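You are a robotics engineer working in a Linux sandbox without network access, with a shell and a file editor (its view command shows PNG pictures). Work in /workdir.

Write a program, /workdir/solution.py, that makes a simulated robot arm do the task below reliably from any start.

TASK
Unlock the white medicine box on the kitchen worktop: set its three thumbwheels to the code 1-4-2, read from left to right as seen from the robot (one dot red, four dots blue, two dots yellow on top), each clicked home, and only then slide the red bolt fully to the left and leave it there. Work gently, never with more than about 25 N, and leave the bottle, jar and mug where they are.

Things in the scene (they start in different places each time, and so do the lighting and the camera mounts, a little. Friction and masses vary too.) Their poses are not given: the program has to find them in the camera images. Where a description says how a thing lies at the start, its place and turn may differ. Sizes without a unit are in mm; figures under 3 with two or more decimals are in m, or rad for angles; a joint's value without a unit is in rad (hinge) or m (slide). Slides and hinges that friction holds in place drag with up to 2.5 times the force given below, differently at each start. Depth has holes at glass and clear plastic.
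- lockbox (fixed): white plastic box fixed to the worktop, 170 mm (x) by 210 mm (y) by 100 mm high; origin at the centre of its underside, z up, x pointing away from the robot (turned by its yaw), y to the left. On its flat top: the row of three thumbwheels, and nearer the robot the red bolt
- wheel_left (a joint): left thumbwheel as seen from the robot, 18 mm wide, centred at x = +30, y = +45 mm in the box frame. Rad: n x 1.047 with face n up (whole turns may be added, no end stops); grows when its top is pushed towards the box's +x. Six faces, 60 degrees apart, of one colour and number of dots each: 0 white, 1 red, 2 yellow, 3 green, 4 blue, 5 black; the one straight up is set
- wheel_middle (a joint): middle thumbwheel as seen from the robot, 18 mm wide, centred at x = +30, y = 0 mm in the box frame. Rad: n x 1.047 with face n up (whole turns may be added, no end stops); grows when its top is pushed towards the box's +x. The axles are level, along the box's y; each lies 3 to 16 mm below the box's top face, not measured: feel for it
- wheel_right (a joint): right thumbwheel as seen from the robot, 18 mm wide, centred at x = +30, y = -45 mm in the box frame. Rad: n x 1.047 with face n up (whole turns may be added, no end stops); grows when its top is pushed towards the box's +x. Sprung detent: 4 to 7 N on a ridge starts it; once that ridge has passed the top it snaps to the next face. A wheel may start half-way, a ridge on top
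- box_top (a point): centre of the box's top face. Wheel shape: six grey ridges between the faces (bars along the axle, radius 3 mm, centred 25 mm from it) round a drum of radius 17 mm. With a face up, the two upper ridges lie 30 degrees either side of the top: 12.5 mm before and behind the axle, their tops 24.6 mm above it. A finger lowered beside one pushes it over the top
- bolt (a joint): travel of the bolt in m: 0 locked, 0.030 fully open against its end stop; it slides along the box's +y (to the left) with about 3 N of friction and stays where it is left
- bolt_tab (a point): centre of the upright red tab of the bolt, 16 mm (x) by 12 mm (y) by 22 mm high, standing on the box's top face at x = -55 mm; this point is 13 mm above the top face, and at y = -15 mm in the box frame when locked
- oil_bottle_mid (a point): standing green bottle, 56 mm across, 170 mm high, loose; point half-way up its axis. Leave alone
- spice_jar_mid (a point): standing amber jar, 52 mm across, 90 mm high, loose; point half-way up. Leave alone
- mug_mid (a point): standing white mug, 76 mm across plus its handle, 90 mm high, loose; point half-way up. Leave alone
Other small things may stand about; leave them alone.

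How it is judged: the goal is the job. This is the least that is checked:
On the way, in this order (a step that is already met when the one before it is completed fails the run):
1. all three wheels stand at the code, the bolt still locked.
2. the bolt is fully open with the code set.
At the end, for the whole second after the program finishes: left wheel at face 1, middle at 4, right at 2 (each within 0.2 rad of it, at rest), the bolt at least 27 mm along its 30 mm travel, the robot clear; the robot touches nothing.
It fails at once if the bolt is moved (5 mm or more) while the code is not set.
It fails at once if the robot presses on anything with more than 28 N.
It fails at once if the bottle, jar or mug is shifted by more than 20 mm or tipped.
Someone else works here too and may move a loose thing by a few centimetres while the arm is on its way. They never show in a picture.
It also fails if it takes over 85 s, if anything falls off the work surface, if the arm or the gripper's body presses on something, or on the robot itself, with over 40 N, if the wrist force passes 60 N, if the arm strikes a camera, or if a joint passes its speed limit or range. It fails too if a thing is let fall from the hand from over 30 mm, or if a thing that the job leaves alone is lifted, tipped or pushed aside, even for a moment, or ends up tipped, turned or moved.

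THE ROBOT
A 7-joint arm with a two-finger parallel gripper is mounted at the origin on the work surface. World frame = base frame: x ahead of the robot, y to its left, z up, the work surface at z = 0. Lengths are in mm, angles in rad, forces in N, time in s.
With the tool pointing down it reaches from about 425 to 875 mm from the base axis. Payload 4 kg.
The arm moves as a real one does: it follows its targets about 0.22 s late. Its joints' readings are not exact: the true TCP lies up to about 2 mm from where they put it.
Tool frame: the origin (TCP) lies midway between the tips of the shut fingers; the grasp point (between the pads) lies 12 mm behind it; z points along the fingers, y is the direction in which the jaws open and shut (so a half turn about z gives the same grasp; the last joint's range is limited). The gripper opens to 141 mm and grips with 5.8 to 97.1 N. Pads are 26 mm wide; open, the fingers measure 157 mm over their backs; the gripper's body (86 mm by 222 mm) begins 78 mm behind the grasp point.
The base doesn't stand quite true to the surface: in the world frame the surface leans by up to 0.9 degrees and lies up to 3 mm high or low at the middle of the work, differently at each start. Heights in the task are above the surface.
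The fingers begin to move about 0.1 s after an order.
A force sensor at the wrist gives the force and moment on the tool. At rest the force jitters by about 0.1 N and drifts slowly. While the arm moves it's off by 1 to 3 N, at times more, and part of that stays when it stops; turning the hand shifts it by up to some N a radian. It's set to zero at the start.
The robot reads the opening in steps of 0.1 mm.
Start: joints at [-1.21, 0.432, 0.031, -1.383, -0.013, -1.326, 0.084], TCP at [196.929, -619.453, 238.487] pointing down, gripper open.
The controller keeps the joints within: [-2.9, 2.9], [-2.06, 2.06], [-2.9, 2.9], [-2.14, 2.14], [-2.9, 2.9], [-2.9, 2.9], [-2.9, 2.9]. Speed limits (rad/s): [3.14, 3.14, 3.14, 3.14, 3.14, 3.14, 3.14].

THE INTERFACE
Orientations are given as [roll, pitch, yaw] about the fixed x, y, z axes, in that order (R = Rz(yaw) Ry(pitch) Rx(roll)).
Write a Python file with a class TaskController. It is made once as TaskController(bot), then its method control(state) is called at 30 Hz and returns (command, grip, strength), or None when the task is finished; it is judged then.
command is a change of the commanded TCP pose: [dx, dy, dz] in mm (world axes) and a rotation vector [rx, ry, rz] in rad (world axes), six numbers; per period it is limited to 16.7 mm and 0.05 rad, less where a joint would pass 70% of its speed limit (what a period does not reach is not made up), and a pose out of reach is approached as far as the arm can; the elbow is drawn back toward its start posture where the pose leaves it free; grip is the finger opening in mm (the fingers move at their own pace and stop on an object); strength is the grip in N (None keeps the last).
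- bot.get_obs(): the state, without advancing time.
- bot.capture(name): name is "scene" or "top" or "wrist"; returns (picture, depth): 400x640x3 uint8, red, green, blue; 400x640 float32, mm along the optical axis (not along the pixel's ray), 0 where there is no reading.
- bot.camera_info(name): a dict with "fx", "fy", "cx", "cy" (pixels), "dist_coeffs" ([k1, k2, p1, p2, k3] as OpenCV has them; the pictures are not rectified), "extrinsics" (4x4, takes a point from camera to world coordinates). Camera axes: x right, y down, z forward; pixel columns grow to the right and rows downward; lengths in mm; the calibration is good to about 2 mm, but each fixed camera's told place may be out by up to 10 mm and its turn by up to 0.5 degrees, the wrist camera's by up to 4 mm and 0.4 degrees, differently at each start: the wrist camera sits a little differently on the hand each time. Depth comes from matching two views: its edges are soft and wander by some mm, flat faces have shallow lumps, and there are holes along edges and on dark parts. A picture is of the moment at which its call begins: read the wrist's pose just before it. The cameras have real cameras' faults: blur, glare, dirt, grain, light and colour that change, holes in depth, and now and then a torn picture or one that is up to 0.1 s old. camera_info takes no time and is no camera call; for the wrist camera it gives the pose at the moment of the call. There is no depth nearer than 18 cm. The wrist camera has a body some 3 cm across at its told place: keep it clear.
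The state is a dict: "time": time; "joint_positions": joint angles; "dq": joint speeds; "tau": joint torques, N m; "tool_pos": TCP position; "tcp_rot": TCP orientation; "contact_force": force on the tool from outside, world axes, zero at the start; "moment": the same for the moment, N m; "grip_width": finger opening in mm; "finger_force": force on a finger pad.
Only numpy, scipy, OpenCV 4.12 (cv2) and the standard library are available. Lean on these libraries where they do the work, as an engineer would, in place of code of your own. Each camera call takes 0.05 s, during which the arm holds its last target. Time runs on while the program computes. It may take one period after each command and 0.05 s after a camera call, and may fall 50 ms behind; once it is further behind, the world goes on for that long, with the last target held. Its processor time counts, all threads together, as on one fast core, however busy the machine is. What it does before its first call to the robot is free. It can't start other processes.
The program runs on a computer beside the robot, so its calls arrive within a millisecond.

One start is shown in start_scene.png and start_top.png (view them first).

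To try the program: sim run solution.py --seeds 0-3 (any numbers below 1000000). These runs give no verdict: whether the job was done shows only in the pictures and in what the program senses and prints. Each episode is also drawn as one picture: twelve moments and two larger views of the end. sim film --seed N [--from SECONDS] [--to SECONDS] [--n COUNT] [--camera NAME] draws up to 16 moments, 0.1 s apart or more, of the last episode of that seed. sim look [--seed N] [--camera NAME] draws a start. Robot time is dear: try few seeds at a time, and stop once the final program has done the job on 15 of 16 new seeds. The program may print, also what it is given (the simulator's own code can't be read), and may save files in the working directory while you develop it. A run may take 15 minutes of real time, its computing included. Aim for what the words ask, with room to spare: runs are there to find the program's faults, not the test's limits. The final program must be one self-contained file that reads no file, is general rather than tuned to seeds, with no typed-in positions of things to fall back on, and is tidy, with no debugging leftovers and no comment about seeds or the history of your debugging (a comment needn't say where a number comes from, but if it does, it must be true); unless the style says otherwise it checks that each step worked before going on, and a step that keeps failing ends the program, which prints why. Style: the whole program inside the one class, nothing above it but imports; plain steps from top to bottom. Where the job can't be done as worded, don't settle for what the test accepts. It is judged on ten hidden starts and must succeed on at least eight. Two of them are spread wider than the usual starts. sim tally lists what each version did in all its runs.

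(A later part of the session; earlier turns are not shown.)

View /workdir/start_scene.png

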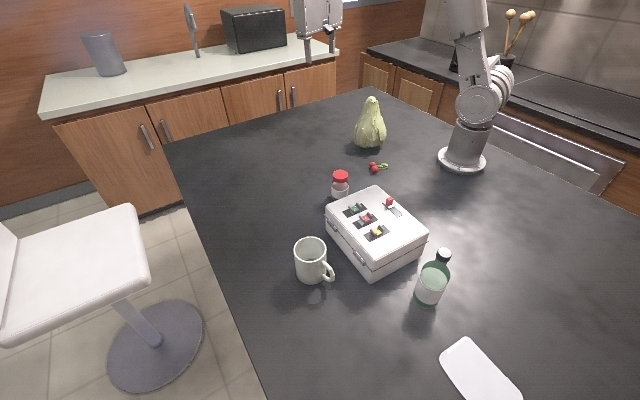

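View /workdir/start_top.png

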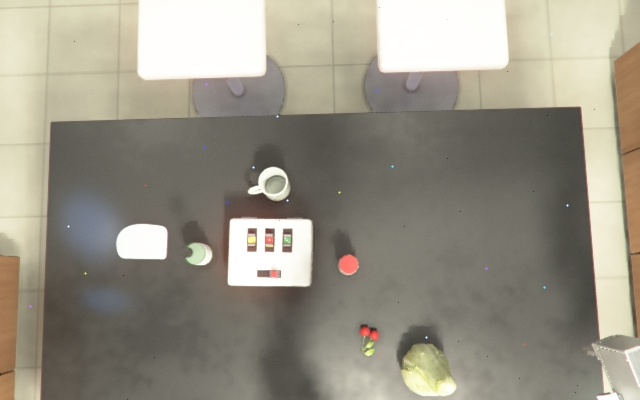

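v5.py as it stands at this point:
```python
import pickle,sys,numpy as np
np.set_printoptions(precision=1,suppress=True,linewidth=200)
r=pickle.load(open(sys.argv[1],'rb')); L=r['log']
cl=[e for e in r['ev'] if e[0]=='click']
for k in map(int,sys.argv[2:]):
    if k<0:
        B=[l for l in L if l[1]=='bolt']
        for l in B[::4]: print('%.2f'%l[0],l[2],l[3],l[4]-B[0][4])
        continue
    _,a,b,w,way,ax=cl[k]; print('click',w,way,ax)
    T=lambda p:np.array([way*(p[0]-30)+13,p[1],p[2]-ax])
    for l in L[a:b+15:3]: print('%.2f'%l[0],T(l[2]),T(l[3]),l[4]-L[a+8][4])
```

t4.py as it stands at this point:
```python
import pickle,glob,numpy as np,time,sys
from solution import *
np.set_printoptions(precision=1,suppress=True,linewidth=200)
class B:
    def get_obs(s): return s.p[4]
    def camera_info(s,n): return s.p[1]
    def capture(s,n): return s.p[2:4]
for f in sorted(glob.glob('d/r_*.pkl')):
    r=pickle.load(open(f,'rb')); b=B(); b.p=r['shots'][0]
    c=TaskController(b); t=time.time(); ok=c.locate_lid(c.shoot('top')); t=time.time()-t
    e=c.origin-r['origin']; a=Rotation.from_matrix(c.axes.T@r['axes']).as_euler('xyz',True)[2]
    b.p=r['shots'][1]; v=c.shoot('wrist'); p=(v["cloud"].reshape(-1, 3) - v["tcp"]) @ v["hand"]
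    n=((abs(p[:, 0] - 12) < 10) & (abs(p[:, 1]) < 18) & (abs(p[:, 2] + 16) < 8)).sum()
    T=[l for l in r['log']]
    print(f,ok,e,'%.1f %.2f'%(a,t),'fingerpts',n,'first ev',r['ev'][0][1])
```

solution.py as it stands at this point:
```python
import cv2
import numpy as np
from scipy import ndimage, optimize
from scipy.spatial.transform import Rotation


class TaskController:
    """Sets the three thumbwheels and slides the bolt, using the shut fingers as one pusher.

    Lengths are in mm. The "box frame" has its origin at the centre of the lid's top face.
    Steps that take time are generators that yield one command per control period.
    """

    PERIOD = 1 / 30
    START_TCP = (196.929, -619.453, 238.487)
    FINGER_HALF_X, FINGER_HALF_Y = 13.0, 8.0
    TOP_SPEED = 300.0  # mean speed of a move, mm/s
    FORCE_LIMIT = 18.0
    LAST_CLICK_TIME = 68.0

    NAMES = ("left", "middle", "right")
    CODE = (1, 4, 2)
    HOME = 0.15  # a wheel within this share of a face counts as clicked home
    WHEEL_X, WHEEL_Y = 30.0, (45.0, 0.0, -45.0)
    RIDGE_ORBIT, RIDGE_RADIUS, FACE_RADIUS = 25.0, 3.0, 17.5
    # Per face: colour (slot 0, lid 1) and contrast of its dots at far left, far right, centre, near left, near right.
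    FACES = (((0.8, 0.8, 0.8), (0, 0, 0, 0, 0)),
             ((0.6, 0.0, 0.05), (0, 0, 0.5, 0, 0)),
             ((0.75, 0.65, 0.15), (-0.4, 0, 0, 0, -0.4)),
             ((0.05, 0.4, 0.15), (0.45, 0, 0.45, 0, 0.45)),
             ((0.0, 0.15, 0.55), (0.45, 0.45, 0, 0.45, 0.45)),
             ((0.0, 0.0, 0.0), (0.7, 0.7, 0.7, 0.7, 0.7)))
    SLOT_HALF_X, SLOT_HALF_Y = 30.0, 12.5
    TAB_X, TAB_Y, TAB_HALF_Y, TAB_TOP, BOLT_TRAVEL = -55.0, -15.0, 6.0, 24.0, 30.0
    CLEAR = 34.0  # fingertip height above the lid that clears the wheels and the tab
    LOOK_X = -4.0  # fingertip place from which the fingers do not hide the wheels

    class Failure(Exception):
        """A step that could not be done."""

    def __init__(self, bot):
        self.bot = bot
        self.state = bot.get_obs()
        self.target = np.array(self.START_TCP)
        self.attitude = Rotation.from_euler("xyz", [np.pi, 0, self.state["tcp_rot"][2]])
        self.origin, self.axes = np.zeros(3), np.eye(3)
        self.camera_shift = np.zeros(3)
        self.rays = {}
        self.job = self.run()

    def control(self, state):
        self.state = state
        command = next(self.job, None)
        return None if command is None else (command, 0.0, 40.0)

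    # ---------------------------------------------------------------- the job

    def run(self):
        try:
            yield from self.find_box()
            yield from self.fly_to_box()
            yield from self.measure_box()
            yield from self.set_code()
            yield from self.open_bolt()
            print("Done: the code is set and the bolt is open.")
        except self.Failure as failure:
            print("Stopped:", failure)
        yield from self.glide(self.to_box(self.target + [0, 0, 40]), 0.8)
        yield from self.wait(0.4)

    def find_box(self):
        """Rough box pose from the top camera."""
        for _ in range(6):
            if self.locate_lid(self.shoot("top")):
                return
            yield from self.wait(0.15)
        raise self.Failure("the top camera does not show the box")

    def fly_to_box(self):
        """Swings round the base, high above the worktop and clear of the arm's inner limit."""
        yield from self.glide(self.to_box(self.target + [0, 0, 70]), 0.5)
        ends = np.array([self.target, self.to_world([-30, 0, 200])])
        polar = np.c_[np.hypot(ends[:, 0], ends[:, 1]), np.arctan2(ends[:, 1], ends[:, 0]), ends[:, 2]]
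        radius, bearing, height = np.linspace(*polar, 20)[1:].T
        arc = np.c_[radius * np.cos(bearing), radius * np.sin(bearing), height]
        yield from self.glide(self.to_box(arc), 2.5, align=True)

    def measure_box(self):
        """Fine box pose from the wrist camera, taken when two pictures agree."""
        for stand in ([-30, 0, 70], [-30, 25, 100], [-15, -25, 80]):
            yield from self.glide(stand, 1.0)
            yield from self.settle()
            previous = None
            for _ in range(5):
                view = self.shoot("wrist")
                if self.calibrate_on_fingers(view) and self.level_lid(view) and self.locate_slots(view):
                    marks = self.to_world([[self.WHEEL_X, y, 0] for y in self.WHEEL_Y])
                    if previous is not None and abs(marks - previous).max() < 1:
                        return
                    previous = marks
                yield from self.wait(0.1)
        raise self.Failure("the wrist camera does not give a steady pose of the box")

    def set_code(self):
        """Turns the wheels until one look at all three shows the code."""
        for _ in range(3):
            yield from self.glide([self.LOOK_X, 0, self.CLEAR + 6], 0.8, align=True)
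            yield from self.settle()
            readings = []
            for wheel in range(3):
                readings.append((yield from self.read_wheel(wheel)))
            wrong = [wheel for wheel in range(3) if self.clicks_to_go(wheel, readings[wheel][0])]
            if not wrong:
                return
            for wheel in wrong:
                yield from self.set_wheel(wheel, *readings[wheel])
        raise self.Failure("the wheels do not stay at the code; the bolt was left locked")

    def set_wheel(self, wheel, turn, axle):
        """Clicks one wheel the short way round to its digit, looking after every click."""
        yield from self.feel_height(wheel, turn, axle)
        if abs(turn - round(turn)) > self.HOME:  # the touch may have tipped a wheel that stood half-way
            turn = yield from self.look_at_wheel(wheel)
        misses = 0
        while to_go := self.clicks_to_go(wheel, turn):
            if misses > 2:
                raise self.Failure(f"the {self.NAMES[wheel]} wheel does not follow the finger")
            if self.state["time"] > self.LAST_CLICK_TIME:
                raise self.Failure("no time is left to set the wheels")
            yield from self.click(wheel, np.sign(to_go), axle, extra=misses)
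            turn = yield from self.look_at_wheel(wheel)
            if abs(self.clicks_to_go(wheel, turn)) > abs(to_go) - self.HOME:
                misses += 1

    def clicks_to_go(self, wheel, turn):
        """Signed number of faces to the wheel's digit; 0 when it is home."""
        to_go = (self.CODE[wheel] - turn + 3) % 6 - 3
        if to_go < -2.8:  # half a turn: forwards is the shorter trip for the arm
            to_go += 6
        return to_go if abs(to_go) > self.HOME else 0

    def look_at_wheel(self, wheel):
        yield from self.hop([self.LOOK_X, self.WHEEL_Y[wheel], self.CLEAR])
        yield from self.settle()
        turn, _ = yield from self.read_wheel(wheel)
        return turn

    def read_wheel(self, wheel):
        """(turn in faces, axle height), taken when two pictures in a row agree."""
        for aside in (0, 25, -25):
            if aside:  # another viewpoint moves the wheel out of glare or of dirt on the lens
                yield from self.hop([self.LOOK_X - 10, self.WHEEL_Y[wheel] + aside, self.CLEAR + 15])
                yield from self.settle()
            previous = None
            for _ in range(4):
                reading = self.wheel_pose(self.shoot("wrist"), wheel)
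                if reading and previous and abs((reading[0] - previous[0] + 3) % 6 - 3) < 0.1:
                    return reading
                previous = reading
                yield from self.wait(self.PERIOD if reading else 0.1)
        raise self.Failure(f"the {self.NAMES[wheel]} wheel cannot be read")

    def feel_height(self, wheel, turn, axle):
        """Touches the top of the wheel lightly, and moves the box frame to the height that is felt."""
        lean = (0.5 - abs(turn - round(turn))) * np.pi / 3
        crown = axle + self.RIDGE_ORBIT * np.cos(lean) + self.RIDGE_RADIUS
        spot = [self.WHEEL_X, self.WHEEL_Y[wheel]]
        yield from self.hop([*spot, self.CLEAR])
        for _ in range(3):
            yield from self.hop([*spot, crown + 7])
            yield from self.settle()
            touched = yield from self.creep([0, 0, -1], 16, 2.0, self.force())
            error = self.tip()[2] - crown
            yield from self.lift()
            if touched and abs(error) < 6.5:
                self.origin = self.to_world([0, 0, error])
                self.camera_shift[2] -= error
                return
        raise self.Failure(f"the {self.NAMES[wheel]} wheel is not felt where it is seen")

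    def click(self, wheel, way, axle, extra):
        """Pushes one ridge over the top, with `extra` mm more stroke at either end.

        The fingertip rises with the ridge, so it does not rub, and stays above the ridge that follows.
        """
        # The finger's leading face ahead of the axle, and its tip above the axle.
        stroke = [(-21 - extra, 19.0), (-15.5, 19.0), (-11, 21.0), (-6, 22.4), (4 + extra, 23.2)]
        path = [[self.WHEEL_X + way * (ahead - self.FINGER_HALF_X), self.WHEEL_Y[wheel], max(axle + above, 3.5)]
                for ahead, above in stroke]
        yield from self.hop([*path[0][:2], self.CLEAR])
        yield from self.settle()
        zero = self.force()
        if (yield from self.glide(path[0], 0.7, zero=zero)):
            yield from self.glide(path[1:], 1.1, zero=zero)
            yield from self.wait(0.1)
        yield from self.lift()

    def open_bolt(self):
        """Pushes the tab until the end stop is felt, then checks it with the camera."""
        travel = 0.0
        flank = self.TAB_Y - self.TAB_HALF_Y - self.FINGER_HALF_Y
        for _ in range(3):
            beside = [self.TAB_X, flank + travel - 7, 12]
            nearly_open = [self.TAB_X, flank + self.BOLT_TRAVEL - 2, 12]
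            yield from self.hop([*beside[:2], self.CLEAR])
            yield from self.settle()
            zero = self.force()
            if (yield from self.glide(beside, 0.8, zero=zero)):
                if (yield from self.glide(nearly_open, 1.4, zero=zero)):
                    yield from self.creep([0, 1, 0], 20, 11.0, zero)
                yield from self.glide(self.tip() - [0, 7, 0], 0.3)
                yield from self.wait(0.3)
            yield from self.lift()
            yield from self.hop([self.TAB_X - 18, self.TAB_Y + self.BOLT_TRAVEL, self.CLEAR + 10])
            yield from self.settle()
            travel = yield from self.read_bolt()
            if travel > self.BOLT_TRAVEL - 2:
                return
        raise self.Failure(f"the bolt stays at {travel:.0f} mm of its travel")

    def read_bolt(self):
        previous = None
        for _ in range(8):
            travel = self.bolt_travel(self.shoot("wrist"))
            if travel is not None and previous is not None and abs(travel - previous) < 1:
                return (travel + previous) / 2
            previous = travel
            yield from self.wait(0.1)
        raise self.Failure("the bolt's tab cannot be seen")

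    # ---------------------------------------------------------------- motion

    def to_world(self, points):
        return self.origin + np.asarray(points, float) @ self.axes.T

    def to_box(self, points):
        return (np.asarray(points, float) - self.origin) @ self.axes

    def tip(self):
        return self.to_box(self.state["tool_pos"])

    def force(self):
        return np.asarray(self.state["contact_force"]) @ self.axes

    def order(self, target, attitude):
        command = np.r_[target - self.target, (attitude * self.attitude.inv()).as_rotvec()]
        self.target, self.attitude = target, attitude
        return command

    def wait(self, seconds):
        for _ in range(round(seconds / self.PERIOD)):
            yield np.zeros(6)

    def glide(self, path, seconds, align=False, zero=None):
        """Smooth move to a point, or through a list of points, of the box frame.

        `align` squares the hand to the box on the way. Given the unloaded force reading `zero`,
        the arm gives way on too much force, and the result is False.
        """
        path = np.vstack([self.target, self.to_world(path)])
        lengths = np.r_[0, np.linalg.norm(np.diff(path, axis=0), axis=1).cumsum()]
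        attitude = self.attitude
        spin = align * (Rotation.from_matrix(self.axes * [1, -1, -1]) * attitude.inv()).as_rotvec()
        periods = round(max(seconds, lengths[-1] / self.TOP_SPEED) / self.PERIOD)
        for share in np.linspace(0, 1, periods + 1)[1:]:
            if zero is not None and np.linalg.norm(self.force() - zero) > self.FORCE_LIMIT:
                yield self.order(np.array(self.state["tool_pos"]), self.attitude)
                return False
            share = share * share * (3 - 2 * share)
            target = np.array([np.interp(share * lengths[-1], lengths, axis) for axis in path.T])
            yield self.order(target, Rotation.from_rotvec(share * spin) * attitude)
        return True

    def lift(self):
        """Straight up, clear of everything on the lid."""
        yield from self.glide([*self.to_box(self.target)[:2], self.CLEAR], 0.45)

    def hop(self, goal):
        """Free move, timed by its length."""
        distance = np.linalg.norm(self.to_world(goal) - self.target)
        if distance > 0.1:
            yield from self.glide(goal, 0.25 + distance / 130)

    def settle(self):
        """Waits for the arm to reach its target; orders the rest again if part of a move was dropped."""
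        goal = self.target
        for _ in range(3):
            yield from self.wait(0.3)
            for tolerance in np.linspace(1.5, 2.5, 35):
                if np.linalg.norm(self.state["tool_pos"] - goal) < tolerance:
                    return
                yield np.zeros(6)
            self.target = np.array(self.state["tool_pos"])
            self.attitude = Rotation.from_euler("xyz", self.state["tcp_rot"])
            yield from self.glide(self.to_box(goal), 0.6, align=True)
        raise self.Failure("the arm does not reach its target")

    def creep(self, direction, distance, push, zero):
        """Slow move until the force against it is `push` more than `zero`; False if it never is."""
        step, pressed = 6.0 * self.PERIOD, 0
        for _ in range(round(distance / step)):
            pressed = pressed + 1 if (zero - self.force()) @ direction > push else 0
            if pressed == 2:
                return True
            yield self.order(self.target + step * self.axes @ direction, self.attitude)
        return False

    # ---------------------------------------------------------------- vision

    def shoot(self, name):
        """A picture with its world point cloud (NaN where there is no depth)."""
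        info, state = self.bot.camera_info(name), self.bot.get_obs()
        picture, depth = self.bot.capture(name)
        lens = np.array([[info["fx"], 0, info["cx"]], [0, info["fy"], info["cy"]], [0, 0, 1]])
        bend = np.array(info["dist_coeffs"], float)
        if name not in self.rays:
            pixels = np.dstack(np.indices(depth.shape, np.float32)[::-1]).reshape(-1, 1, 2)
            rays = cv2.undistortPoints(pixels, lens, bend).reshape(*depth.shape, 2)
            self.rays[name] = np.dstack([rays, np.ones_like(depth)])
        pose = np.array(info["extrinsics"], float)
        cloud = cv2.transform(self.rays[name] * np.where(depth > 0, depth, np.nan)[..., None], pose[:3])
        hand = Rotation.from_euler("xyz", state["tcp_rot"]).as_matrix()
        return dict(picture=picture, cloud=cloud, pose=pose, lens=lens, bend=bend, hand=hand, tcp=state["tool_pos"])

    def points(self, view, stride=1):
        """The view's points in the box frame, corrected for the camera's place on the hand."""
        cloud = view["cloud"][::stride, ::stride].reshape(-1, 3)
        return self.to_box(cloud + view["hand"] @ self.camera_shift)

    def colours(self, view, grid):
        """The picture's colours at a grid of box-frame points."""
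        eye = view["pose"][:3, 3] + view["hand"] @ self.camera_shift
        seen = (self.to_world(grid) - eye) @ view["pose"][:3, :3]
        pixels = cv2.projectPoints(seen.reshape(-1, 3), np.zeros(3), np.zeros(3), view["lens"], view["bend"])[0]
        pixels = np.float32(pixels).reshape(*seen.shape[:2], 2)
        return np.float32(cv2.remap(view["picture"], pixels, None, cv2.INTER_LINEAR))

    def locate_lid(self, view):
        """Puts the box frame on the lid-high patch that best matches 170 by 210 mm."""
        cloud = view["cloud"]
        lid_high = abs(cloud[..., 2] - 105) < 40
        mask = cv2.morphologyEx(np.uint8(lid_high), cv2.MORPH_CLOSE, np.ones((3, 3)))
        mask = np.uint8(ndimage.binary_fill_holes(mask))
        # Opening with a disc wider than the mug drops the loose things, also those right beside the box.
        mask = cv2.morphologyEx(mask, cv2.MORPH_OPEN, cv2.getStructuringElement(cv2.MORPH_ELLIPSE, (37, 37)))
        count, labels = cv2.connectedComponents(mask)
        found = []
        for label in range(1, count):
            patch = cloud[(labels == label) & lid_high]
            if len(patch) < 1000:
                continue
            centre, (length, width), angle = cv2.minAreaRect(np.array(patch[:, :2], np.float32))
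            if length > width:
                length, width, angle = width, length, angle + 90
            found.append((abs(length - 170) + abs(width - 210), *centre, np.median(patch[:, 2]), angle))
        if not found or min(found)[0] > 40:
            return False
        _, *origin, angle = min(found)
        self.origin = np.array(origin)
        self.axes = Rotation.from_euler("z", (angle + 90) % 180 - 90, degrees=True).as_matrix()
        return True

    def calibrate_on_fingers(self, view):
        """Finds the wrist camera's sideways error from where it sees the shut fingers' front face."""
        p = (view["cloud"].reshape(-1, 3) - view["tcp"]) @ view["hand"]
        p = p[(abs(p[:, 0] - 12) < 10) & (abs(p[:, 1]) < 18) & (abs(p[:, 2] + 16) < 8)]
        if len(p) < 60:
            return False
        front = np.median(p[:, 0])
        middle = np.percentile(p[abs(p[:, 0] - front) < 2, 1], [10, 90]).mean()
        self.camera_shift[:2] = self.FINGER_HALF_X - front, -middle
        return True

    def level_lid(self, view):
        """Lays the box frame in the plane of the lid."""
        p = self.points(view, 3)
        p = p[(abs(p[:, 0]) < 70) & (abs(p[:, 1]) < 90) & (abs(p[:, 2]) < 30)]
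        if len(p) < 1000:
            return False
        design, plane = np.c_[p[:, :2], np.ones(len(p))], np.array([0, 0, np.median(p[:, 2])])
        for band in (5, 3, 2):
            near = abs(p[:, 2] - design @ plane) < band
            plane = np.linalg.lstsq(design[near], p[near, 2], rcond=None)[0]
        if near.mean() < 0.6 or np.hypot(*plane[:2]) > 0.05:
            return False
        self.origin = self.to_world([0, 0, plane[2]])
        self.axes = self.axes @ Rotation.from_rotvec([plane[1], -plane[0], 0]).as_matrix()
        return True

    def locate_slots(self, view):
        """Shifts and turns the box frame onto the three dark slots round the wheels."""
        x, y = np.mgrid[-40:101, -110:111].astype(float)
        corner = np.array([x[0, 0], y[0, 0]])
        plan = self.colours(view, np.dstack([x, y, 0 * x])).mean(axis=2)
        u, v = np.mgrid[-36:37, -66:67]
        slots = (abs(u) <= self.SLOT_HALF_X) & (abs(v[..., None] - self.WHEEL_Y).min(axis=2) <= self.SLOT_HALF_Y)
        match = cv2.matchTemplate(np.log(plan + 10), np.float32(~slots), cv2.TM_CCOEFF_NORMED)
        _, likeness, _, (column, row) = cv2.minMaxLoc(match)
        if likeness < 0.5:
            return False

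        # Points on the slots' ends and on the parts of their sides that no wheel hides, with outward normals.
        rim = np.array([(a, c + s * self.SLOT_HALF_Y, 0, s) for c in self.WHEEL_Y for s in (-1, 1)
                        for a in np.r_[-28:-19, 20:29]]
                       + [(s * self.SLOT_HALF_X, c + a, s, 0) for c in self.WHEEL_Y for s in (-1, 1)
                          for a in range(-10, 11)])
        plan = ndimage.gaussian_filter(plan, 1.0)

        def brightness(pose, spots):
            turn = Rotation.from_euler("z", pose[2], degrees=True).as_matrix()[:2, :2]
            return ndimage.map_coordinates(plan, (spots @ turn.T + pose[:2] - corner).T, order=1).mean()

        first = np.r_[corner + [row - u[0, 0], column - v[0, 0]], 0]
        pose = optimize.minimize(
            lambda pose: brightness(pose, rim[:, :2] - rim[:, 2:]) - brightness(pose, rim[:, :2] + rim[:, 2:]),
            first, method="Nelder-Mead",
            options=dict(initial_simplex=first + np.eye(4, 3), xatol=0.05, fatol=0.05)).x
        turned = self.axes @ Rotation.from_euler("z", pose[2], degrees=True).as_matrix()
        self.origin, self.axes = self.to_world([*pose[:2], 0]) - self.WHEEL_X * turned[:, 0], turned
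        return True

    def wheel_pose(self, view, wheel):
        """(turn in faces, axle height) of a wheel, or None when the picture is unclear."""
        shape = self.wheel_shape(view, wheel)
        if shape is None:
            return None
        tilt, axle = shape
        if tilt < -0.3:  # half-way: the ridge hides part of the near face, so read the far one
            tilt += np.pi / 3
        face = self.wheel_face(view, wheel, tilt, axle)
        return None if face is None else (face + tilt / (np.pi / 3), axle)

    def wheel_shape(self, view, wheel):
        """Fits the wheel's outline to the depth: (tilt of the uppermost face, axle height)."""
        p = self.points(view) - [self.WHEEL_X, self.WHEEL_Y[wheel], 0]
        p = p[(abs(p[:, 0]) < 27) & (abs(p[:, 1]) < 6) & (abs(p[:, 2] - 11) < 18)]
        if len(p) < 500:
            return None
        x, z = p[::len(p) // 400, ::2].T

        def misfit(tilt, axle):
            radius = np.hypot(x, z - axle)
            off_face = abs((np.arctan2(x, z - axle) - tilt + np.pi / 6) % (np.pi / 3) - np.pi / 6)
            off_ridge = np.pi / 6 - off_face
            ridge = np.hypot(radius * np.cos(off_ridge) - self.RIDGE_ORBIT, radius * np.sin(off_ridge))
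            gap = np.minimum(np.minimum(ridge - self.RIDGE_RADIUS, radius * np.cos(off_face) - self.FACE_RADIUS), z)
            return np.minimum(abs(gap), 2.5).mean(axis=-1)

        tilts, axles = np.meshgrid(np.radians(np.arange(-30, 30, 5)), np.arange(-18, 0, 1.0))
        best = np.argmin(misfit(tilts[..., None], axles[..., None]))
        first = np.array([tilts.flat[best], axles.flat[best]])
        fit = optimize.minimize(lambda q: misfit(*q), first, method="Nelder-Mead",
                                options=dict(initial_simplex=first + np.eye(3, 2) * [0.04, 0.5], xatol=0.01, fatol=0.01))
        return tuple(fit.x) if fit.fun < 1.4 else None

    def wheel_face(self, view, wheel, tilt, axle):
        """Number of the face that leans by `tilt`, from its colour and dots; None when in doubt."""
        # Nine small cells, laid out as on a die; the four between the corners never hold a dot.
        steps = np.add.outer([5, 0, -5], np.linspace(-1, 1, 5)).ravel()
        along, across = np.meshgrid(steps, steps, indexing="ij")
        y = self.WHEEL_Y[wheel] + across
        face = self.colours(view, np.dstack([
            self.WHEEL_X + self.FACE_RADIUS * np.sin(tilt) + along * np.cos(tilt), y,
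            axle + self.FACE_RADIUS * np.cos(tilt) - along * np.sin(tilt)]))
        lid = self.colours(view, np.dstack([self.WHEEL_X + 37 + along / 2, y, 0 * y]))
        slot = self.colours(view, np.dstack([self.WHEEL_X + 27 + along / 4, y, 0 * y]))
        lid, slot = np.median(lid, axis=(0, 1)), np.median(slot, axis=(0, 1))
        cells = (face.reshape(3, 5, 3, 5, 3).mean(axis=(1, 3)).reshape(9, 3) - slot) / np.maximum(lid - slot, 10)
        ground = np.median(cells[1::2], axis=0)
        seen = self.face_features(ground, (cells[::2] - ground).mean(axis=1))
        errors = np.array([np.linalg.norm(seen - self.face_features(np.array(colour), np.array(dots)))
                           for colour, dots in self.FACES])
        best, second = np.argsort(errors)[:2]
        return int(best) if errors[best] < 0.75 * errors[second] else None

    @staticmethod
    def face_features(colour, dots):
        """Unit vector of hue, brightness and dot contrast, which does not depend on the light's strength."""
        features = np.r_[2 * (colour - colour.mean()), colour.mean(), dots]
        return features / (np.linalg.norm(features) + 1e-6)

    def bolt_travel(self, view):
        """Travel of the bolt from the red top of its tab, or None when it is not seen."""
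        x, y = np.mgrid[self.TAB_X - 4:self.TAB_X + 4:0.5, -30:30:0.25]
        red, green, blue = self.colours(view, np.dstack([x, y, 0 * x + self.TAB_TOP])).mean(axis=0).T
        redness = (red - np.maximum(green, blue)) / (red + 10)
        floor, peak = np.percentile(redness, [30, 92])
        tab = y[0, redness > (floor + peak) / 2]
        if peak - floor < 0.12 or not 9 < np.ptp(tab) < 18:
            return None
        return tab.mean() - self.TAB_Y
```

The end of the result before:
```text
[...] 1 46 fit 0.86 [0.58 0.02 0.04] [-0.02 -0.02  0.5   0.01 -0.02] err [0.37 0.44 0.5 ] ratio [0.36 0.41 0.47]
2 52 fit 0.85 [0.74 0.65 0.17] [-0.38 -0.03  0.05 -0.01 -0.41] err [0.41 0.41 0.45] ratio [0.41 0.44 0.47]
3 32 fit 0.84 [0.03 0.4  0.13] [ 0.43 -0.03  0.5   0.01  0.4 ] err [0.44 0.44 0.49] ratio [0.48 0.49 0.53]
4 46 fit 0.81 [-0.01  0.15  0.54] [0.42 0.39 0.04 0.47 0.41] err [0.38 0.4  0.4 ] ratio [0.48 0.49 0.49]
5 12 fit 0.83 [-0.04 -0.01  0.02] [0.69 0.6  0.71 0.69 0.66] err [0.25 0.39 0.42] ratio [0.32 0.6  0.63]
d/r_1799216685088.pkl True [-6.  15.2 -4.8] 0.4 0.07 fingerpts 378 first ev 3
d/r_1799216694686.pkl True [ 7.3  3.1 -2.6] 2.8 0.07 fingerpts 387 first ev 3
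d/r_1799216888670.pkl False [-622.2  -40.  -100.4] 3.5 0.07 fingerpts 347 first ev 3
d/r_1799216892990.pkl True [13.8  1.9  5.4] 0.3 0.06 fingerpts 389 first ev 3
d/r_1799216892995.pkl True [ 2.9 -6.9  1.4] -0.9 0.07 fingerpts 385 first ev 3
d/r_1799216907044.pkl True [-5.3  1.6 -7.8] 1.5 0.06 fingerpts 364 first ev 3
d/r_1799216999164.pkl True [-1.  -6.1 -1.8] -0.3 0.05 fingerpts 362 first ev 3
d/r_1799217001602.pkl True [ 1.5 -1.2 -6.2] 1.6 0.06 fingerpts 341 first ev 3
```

```bash
cd /workdir; cat > t5.py <<'E'
exec(open('t4.py').read().split('for f in')[0])
r=pickle.load(open('d/r_1799216888670.pkl','rb')); b=B(); b.p=r['shots'][0]
c=TaskController(b); v=c.shoot('top'); z=v['cloud'][...,2]
m=np.uint8(abs(z-105)<40); d=cv2.applyColorMap(np.uint8(np.clip(np.nan_to_num(z)+30,0,255)),2); d[np.isnan(z)]=0
cv2.imwrite('d/a.png',cv2.resize(np.hstack([x[120:320,200:420] for x in (v['picture'][...,::-1],d,np.dstack([m*255]*3))]),None,fx=2.5,fy=2.5,interpolation=0))
E
python3 t5.py
```

View /workdir/d/a.png

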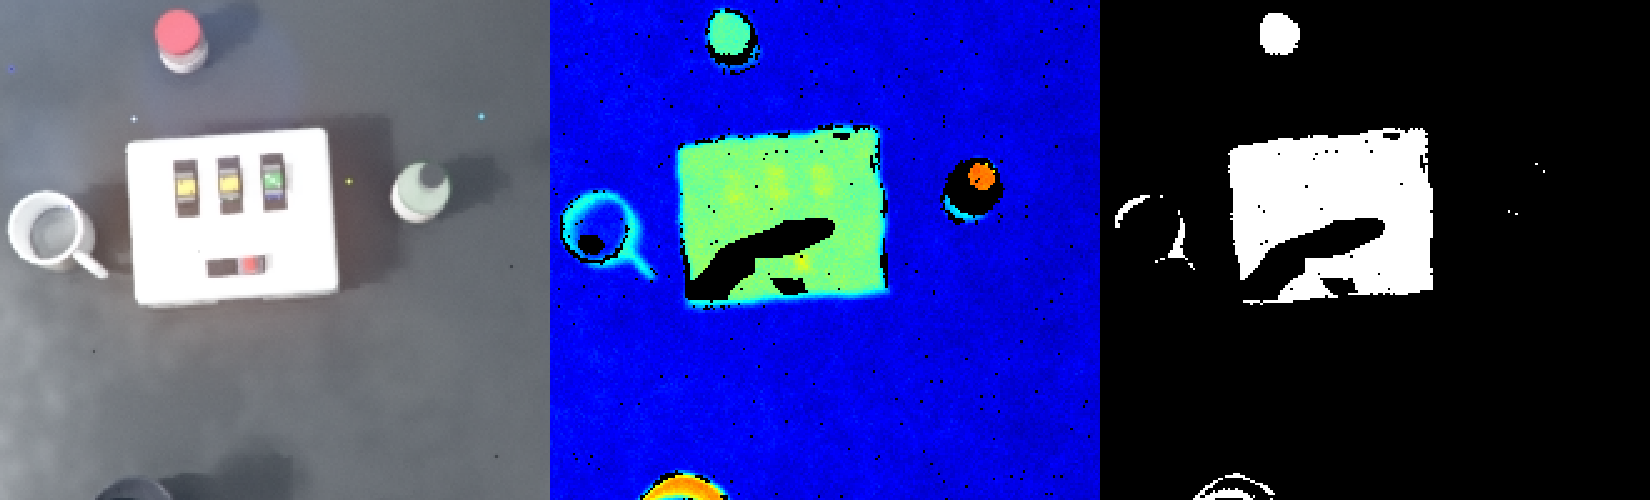

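```bash
cd /workdir; python3 - <<'E'
import re
s=open('sol_dbg.py').read()
i=s.index('    def locate_lid'); j=s.index('    def calibrate_on_fingers')
s=s[:i]+'''    def locate_lid(self, view):
        """Puts the box frame where the lid's 170 by 210 mm rectangle best fits a plan of the heights."""
        cell, corner = 5.0, np.array([200.0, -600.0])
        p = view["cloud"].reshape(-1, 3)
        p = p[np.isfinite(p[:, 2])]
        lid_high = abs(p[:, 2] - 100) < 35
        edges = corner[0] + cell * np.arange(181), corner[1] + cell * np.arange(241)
        votes = np.histogram2d(p[:, 0], p[:, 1], edges, weights=2.0 * lid_high - 1)[0]
        plan = np.float32(np.sign(votes))  # holes in the depth count for neither side
        u, v = cell * np.mgrid[-32:33, -32:33]
        found = []
        for yaw in np.radians(np.arange(-88, 90, 2)):
            outside = np.maximum(abs(u * np.cos(yaw) + v * np.sin(yaw)) - 85, abs(v * np.cos(yaw) - u * np.sin(yaw)) - 105)
            pattern = np.float32(np.clip(-outside / cell, -1, 1) * (outside < 20))
            _, score, _, (column, row) = cv2.minMaxLoc(cv2.filter2D(plan, -1, pattern / abs(pattern).sum()))
            found.append((score, row, column, yaw))
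        score, row, column, yaw = max(found)
        self.dbg = score
        if score < 0.55:
            return False
        centre = corner + cell * np.array([row + 0.5, column + 0.5])
        lid = p[lid_high & (np.linalg.norm(p[:, :2] - centre, axis=1) < 85)]
        self.origin = np.r_[centre, np.median(lid[:, 2])]
        self.axes = Rotation.from_euler("z", yaw).as_matrix()
        return True

'''+s[j:]
s=s.replace('''            outside = np.maximum(abs(u * np.cos(yaw) + v * np.sin(yaw)) - 85, abs(v * np.cos(yaw) - u * np.sin(yaw)) - 105)
''','''            x, y = u * np.cos(yaw) + v * np.sin(yaw), v * np.cos(yaw) - u * np.sin(yaw)
            outside = np.maximum(abs(x) - 85, abs(y) - 105)
''')
open('sol_dbg.py','w').write(s)
open('solution.py','w').write(re.sub(r' *self\.dbg.*\n','',s))
E
sed -i 's/^from solution/from sol_dbg/; s/print(f,ok,/print(f,ok,round(c.dbg,2),/' t4.py; python3 t4.py
```

```text
d/r_1799216685088.pkl True 0.94 [-5.2 14.2 -4.2] -2.1 0.95 fingerpts 378 first ev 3
d/r_1799216694686.pkl True 0.96 [ 6.6  2.7 -2. ] -0.3 0.93 fingerpts 387 first ev 3
d/r_1799216888670.pkl True 0.83 [ 5.3  2.5 -1.9] 1.5 1.03 fingerpts 347 first ev 3
d/r_1799216892990.pkl True 0.93 [12.   0.3  5.9] 1.5 1.01 fingerpts 389 first ev 3
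d/r_1799216892995.pkl True 0.95 [ 2.  -6.3  2.2] -0.3 1.01 fingerpts 385 first ev 3
d/r_1799216907044.pkl True 0.96 [-5.   4.3 -7.2] 0.4 1.05 fingerpts 364 first ev 3
d/r_1799216999164.pkl True 0.95 [-1.4 -7.6 -1.1] -0.4 0.98 fingerpts 362 first ev 3
d/r_1799217001602.pkl True 0.9 [ 3.1  1.  -5.5] 1.3 1.02 fingerpts 341 first ev 3
```

```bash
cd /workdir; python3 - <<'E'
import re
s=open('sol_dbg.py').read()
s=s.replace('''            _, score, _, (column, row) = cv2.minMaxLoc(cv2.filter2D(plan, -1, pattern / abs(pattern).sum()))
''','''            match = cv2.matchTemplate(plan, pattern / abs(pattern).sum(), cv2.TM_CCORR)
            _, score, _, (column, row) = cv2.minMaxLoc(match)
''').replace("np.array([200.0, -600.0])","np.array([180.0, -600.0])").replace("np.arange(-88, 90, 2)","np.arange(-87, 90, 3)")
s=s.replace("np.array([row + 0.5, column + 0.5])","(np.array([row, column]) + len(u) / 2)")
open('sol_dbg.py','w').write(s)
open('solution.py','w').write(re.sub(r' *self\.dbg.*\n','',s))
E
python3 t4.py; (cat sol_dbg.py devtail.py; echo VERBOSE=0) > dev.py; sim run dev.py --seeds 8-11
# fault injection: wrong assumed start target, and a first click that falls short
(cat sol_dbg.py devtail.py; cat <<'E'
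VERBOSE=0
_D=TaskController
class TaskController(_D):
    START_TCP=(203.,-613.,243.)
    n=0
    def click(s,w,way,axle,extra):
        s.n+=1
        yield from super().click(w,way,axle+(7 if s.n==1 else 0),extra)
E
) > dev2.py; sim run dev2.py --seeds 0
```

```text
d/r_1799216685088.pkl True 0.94 [-5.2 14.2 -4.2] -2.1 0.16 fingerpts 378 first ev 3
d/r_1799216694686.pkl True 0.96 [ 6.6  2.7 -2. ] 0.7 0.12 fingerpts 387 first ev 3
d/r_1799216888670.pkl True 0.83 [ 5.3  2.5 -1.9] 0.5 0.11 fingerpts 347 first ev 3
d/r_1799216892990.pkl True 0.93 [12.   0.3  5.9] 1.5 0.11 fingerpts 389 first ev 3
d/r_1799216892995.pkl True 0.95 [ 2.  -6.3  2.2] -1.3 0.09 fingerpts 385 first ev 3
d/r_1799216907044.pkl True 0.96 [-5.   4.3 -7.2] 0.4 0.11 fingerpts 364 first ev 3
d/r_1799216999164.pkl True 0.95 [-1.4 -7.6 -1.1] -1.4 0.10 fingerpts 362 first ev 3
d/r_1799217001602.pkl True 0.9 [ 3.1  1.  -5.5] 0.3 0.12 fingerpts 341 first ev 3
seed 8: ran (51.53 s, 0.22 s of it while the program computed)
  peaks (forces smoothed over 0.04 s; joint_speed as a share of its limit): {'wrist_N': 12.21, 'joint_speed': 0.2}
  printed:
    feel w0 turn 3.00 seen -10.9 corr -0.3 F 5.9
      click w0 -1 extra 0 contact a=-15.0 h=16.1 hmin 15.8 Fx 3.1 Fz 2.4 |F| 4.3
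      click w0 -1 extra 0 contact a=-15.1 h=16.9 hmin 15.9 Fx 3.1 Fz 2.8 |F| 4.0
    feel w1 turn 5.00 seen -13.4 corr -0.2 F 4.9
      click w1 -1 extra 0 contact a=-15.0 h=16.9 hmin 16.0 Fx 2.8 Fz 3.2 |F| 3.6
    feel w2 turn 4.00 seen -5.9 corr -0.1 F 5.1
      click w2 -1 extra 0 contact a=-14.9 h=16.9 hmin 15.9 Fx 2.8 Fz 2.6 |F| 3.7
      click w2 -1 extra 0 contact a=-14.9 h=17.0 hmin 15.9 Fx 2.7 Fz 2.5 |F| 4.1
     w0=3.00 w1=5.00 w2=4.00 w0=2.00 w0=1.00 w1=3.99 w2=3.01 w2=2.00 w0=1.00 w1=4.00 w2=1.99
    bolt 29.6 maxy 1.0 F 12.2
    Done: the code is set and the bolt is open.
    d/r_1799217355939.pkl origin [583.48 233.3  101.22] yaw [-0.21  0.22  2.97] shift [1.67 1.66 0.69] shots 27
seed 9: ran (52.33 s, 0.32 s of it while the program computed)
  peaks (forces smoothed over 0.04 s; joint_speed as a share of its limit): {'wrist_N': 13.13, 'joint_speed': 0.16}
  printed:
    feel w0 turn 2.00 seen -5.3 corr -0.6 F 6.7
      click w0 -1 extra 0 contact a=-14.0 h=18.2 hmin 16.9 Fx 2.3 Fz 2.1 |F| 3.4
    feel w1 turn -0.01 seen -10.3 corr -0.1 F 6.1
      click w1 -1 extra 0 contact a=-14.6 h=18.0 hmin 16.8 Fx 2.7 Fz 2.6 |F| 3.1
      click w1 -1 extra 0 contact a=-14.0 h=18.6 hmin 16.8 Fx 2.9 Fz 2.4 |F| 3.8
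    feel w2 turn 5.50 seen -3.7 corr 0.1 F 6.9
      click w2 +1 extra 0 contact a=-20.7 h=34.7 hmin 17.6 Fx 1.2 Fz 2.0 |F| 2.1
      click w2 +1 extra 0 contact a=-15.2 h=19.3 hmin 17.7 Fx 5.4 Fz 4.0 |F| 6.7
      click w2 +1 extra 0 contact a=-14.8 h=19.6 hmin 17.7 Fx 4.1 Fz 3.8 |F| 5.4
    bolt None [np.float64(0.6748965614655085), array([ 0.38,  0.27, -0.04], dtype=float32), array([-0.27,  0.03,  0.02, -0.08, -0.31], dtype=float32), np.float64(0.23241353245280474), np.float64(0.2355364477316285)]
    bolt None [np.float64(0.6748965614655085), array([ 0.38,  0.27, -0.04], dtype=float32), array([-0.27,  0.03,  0.02, -0.08, -0.31], dtype=float32), np.float64(0.23241353245280474), np.float64(0.2355364477316285)]
    bolt None [np.float64(0.6748965614655085), array([ 0.38,  0.27, -0.04], dtype=float32), array([-0.27,  0.03,  0.02, -0.08, -0.31], dtype=float32), np.float64(0.23241353245280474), np.float64(0.2355364477316285)]
    bolt None [np.float64(0.6748965614655085), array([ 0.38,  0.27, -0.04], dtype=float32), array([-0.27,  0.03,  0.02, -0.08, -0.31], dtype=float32), np.float64(0.23241353245280474), np.float64(0.2355364477316285)]
    bolt None [np.float64(0.6748965614655085), array([ 0.38,  0.27, -0.04], dtype=float32), array([-0.27,  0.03,  0.02, -0.08, -0.31], dtype=float32), np.float64(0.23241353245280474), np.float64(0.2355364477316285)]
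    bolt None [np.float64(0.6748965614655085), array([ 0.38,  0.27, -0.04], dtype=float32), array([-0.27,  0.03,  0.02, -0.08, -0.31], dtype=float32), np.float64(0.23241353245280474), np.float64(0.2355364477316285)]
    bolt None [np.float64(0.6748965614655085), array([ 0.38,  0.27, -0.04], dtype=float32), array([-0.27,  0.03,  0.02, -0.08, -0.31], dtype=float32), np.float64(0.23241353245280474), np.float64(0.2355364477316285)]
    bolt None [np.float64(0.6748965614655085), array([ 0.38,  0.27, -0.04], dtype=float32), array([-0.27,  0.03,  0.02, -0.08, -0.31], dtype=float32), np.float64(0.23241353245280474), np.float64(0.2355364477316285)]
    Stopped: the bolt's tab cannot be seen
    d/r_1799217364210.pkl origin [514.56 -77.81 101.53] yaw [-0.29  0.26 13.48] shift [ 0.62 -1.44  0.58] shots 37
seed 10: ran (48.67 s, 0.42 s of it while the program computed)
  peaks (forces smoothed over 0.04 s; joint_speed as a share of its limit): {'wrist_N': 12.99, 'joint_speed': 0.2}
  printed:
    feel w0 turn 5.01 seen -7.5 corr 1.7 F 6.0
      click w0 +1 extra 0 contact a=-14.8 h=19.2 hmin 17.5 Fx 5.0 Fz 4.6 |F| 6.8
      click w0 +1 extra 0 contact a=-14.3 h=19.5 hmin 17.5 Fx 4.7 Fz 4.7 |F| 6.4
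    feel w1 turn 5.01 seen -5.7 corr 0.2 F 4.6
      click w1 -1 extra 0 contact a=-14.9 h=16.9 hmin 15.7 Fx 2.7 Fz 2.6 |F| 3.3
    feel w2 turn 3.99 seen -5.7 corr 0.2 F 5.2
      click w2 -1 extra 0 contact a=-14.7 h=16.8 hmin 15.7 Fx 3.3 Fz 2.4 |F| 4.3
      click w2 -1 extra 0 contact a=-14.7 h=16.9 hmin 15.7 Fx 2.7 Fz 1.8 |F| 4.0
     w0=5.01 w1=5.01 w2=3.99 w0=0.02 w0=1.00 w1=4.01 w2=3.01 w2=2.00 w0=1.02 w1=4.02 w2=2.00
    bolt 30.4 maxy 1.1 F 13.4
    Done: the code is set and the bolt is open.
    d/r_1799217350643.pkl origin [629.75  -4.81 103.28] yaw [0.56 0.38 5.97] shift [ 3.09  3.27 -2.14] shots 27
seed 11: ran (51.78 s, 0.37 s of it while the program computed)
  peaks (forces smoothed over 0.04 s; joint_speed as a share of its limit): {'wrist_N': 16.77, 'joint_speed': 0.2}
  printed:
    feel w0 turn 2.00 seen -15.6 corr 1.4 F 5.6
      click w0 -1 extra 0 contact a=-14.5 h=17.0 hmin 16.6 Fx 2.8 Fz 2.2 |F| 3.7
    feel w1 turn 1.01 seen -11.7 corr -0.4 F 5.7
      click w1 +1 extra 0 contact a=-14.3 h=19.8 hmin 17.8 Fx 3.9 Fz 3.5 |F| 5.6
      click w1 +1 extra 0 contact a=-13.2 h=20.4 hmin 17.8 Fx 4.1 Fz 3.7 |F| 5.7
      click w1 +1 extra 0 contact a=-14.7 h=19.5 hmin 17.8 Fx 4.0 Fz 3.3 |F| 5.7
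    feel w2 turn 4.01 seen -14.6 corr -0.3 F 5.9
      click w2 -1 extra 0 contact a=-14.9 h=17.4 hmin 16.8 Fx 2.8 Fz 2.4 |F| 3.8
      click w2 -1 extra 0 contact a=-14.8 h=17.4 hmin 16.9 Fx 3.5 Fz 2.2 |F| 4.3
     w0=2.00 w1=1.01 w2=4.01 w0=1.00 w1=2.01 w1=3.01 w1=4.00 w2=3.03 w2=2.01 w0=0.99 w1=4.00 w2=2.00
    bolt 29.2 maxy -0.4 F 17.3
    Done: the code is set and the bolt is open.
    d/r_1799217357198.pkl origin [568.11 -18.21  98.16] yaw [ -0.18  -0.47 -45.  ] shift [ 3.79 -1.29 -0.65] shots 29
seed 8 drawn, picture: /workdir/pics/film_21_8.png
seed 9 drawn, picture: /workdir/pics/film_21_9.png
seed 10 drawn, picture: /workdir/pics/film_21_10.png
seed 11 drawn, picture: /workdir/pics/film_21_11.png
4 run
seed 0: ran (58.58 s)
  peaks (forces smoothed over 0.04 s; joint_speed as a share of its limit): {'wrist_N': 11.52, 'joint_speed': 0.2}
  printed:
    feel w0 turn 5.01 seen -8.6 corr -1.1 F 5.3
      click w0 +1 extra 0 contact a=-21.0 h=20.8 hmin 17.7 Fx 1.0 Fz 1.1 |F| 1.2
      click w0 +1 extra 1 contact a=-14.6 h=19.5 hmin 17.7 Fx 6.3 Fz 5.4 |F| 8.4
      click w0 +1 extra 1 contact a=-14.6 h=19.5 hmin 17.7 Fx 6.3 Fz 5.5 |F| 8.5
    feel w1 turn 2.01 seen -5.9 corr 0.3 F 5.2
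      click w1 +1 extra 0 contact a=-15.0 h=19.1 hmin 17.7 Fx 4.7 Fz 5.6 |F| 7.2
      click w1 +1 extra 0 contact a=-15.1 h=19.1 hmin 17.7 Fx 4.6 Fz 4.7 |F| 6.6
    feel w2 turn 4.44 seen -6.8 corr 0.2 F 6.5
      click w2 -1 extra 0 contact a=-14.4 h=17.7 hmin 16.8 Fx 3.0 Fz 1.9 |F| 4.0
      click w2 -1 extra 0 contact a=-14.4 h=17.7 hmin 16.8 Fx 2.6 Fz 2.0 |F| 3.8
     w0=5.01 w1=2.01 w2=4.44 w0=5.01 w0=0.01 w0=1.00 w1=3.01 w1=4.00 w2=4.00 w2=3.00 w2=2.00 w0=1.01 w1=4.01 w2=1.99
    bolt 29.8 maxy 0.1 F 12.0
    Done: the code is set and the bolt is open.
    d/r_1799217477187.pkl origin [525.8  -29.75 104.27] yaw [  0.83   0.14 -25.89] shift [ 3.26 -0.96  0.67] shots 33
seed 0 drawn, picture: /workdir/pics/film_22_0.png
1 run
```

View /workdir/pics/film_21_9.png

```bash
cd /workdir; cat > t6.py <<'E'
exec(open('t4.py').read().split('for f in')[0])
np.set_printoptions(precision=2)
r=pickle.load(open('d/r_1799217364210.pkl','rb')); b=B(); b.p=r['shots'][-1]
c=TaskController(b); c.origin,c.axes,c.camera_shift=r['origin'],r['axes'],r['shift']; v=c.shoot('wrist')
x,y=np.mgrid[-59:-51:.5,-30:30:1]; C=c.colours(v,np.dstack([x,y,0*x+24])).mean(0); print(np.c_[y[0],C,(C[:,0]-C[:,1:].max(1))/(C[:,0]+10)][::2])
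cv2.imwrite('d/a.png',cv2.resize(v['picture'][...,::-1],None,fx=2,fy=2))
E
python3 t6.py; python3 v5.py d/r_1799217357198.pkl -1 | sed -n 15,50p
```

View /workdir/d/a.png

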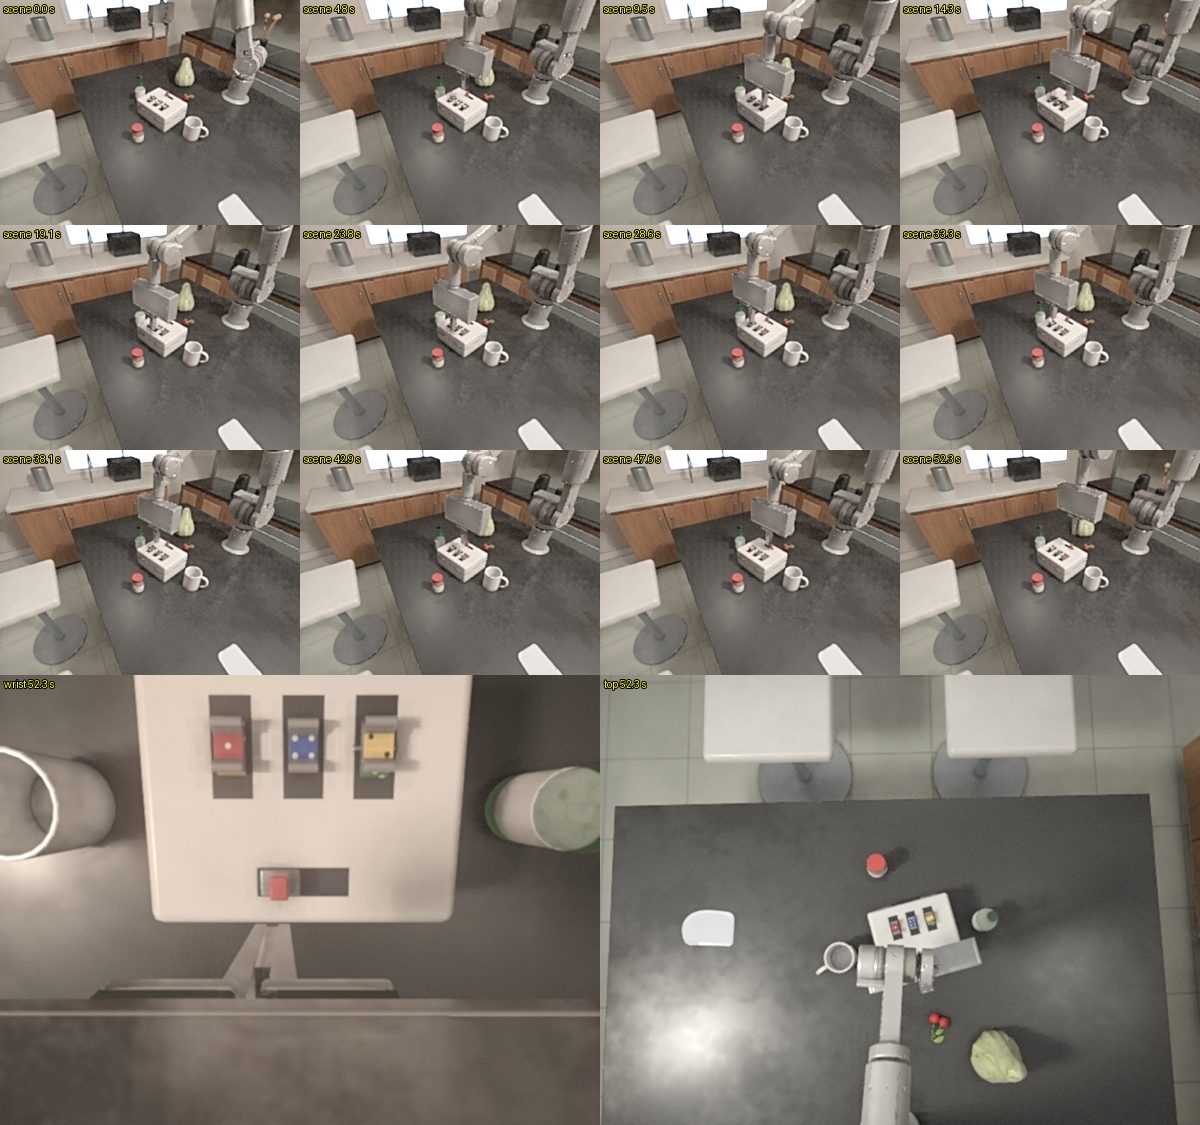

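```text
[[-30.   146.81 131.31 121.38   0.1 ]
 [-28.   112.5  102.75  97.94   0.08]
 [-26.    59.44  57.25  59.56  -0.  ]
 [-24.    60.19  58.81  62.06  -0.03]
 [-22.    60.06  58.5   62.75  -0.04]
 [-20.    59.94  59.    63.06  -0.04]
 [-18.    60.75  59.75  64.31  -0.05]
 [-16.    61.62  60.81  66.    -0.06]
 [-14.    60.38  60.5   66.25  -0.08]
 [-12.    59.19  59.69  66.06  -0.1 ]
 [-10.    58.62  59.62  66.44  -0.11]
 [ -8.    59.12  60.31  67.    -0.11]
 [ -6.    59.62  60.88  67.69  -0.12]
 [ -4.    60.    61.75  69.62  -0.14]
 [ -2.    59.19  61.44  70.94  -0.17]
 [  0.    60.44  64.    75.25  -0.21]
 [  2.    79.06  80.69  91.5   -0.14]
 [  4.    89.    89.81 102.12  -0.13]
 [  6.    83.06  85.5  101.12  -0.19]
 [  8.    90.5   85.5  101.56  -0.11]
 [ 10.   106.38  74.38  92.75   0.12]
 [ 12.   131.88  78.81  98.06   0.24]
 [ 14.   133.69  76.56  94.38   0.27]
 [ 16.   145.19  84.38 101.44   0.28]
 [ 18.   153.56  89.75 105.75   0.29]
 [ 20.   153.88 110.56 122.44   0.19]
 [ 22.   138.   129.31 137.19   0.01]
 [ 24.   155.88 150.25 155.     0.01]
 [ 26.   126.38 121.75 130.44  -0.03]
 [ 28.   174.56 162.31 165.69   0.05]]
44.12 [-55.  -35.8  12. ] [-55.  -36.   15.7] [-0.1  0.1 -0.5]
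44.25 [-55.  -34.1  12. ] [-55.  -36.   13.2] [-0.  -0.5  0.2]
44.38 [-55. -31.  12.] [-55.1 -35.3  12.2] [ 0.1 -0.3  0.3]
44.52 [-55.  -26.9  12. ] [-55.9 -34.4  10.9] [-0.4 -0.4 -0. ]
44.65 [-55.  -22.2  12. ] [-55.5 -31.4  11. ] [0.  0.1 0.4]
44.78 [-55.  -17.3  12. ] [-55.3 -30.5  11. ] [-2.7 -5.6  3. ]
44.92 [-55.  -12.4  12. ] [-55.2 -28.3  11.1] [-4.4 -7.1  4.5]
45.05 [-55.   -7.9  12. ] [-55.3 -22.8  11.1] [-4.2 -6.3  4.6]
45.18 [-55.   -4.3  12. ] [-55.3 -17.9  11.1] [-4.1 -6.8  4.7]
45.32 [-55.   -1.9  12. ] [-55.4 -13.5  11.2] [-3.9 -6.9  5.2]
45.45 [-55.  -1.  12.] [-55.4 -10.   11.2] [-4.  -6.7  5.6]
45.58 [-55.   -0.2  12. ] [-55.4  -7.7  11.2] [-3.4 -6.4  4.7]
45.72 [-55.    0.6  12. ] [-55.4  -6.5  11.2] [-3.4 -7.   4.4]
45.85 [-55.    1.4  12. ] [-55.4  -5.4  11.2] [-3.4 -6.5  4.2]
45.98 [-55.    2.2  12. ] [-55.5  -4.5  11.2] [-3.4 -6.5  4.3]
46.12 [-55.   3.  12.] [-55.5  -3.6  11.2] [-3.2 -6.2  4.9]
46.25 [-55.    3.8  12. ] [-55.4  -2.7  11.2] [-3.2 -6.6  4.7]
46.38 [-55.    4.6  12. ] [-55.5  -1.8  11.2] [-2.9 -6.5  4.4]
46.52 [-55.    5.4  12. ] [-55.4  -0.9  11.2] [-2.9 -6.2  4.5]
46.65 [-55.    6.2  12. ] [-55.4  -0.5  11.2] [-3.7 -6.6  5.1]
46.78 [-55.   7.  12.] [-55.4  -0.5  11.2] [-4.3 -7.5  6.1]
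46.92 [-55.    7.8  12. ] [-55.4  -0.5  11.2] [-5.3 -8.2  7. ]
47.05 [-55.    8.6  12. ] [-55.5  -0.4  11.2] [ -4.6 -10.5   8.3]
47.18 [-55.    9.4  12. ] [-55.5  -0.4  11.2] [ -5.  -11.5   9.4]
47.32 [-55.2   2.4  11.7] [-55.4  -0.4  11.2] [ -5.8 -12.3  10.7]
47.45 [-55.4  -6.8  11.2] [-55.4  -0.4  11.2] [-5.7 -9.4  9.7]
47.58 [-55.4  -7.4  11.2] [-55.1  -0.6  10.6] [-0.3 -3.1  3.5]
47.72 [-55.4  -7.4  11.2] [-55.2  -1.5  10.2] [0.1 0.1 0.2]
47.85 [-55.4  -7.4  12.5] [-55.2  -4.1  10.5] [ 0.  -0.1 -0.2]
47.98 [-55.4  -7.4  20.2] [-55.   -5.4  11.3] [-0.5  0.7 -0.6]
48.12 [-55.4  -7.4  29.5] [-56.4  -7.9  14.2] [-0.3 -0.2 -1.3]
48.25 [-55.4  -7.4  34. ] [-57.6  -9.7  21.4] [-0.6 -0.3  0.2]
48.38 [-58.9  -2.9  36. ] [-56.   -7.9  28.9] [0.2 0.4 0.9]
48.52 [-66.1   6.2  40.1] [-55.9  -6.   33.1] [ 0.1 -0.5 -0.3]
48.65 [-72.   13.8  43.4] [-59.8  -1.4  36.8] [-0.1 -0.4  0.8]
48.78 [-73.  15.  44.] [-66.4   7.1  40.5] [0.8 0.1 0.7]
```

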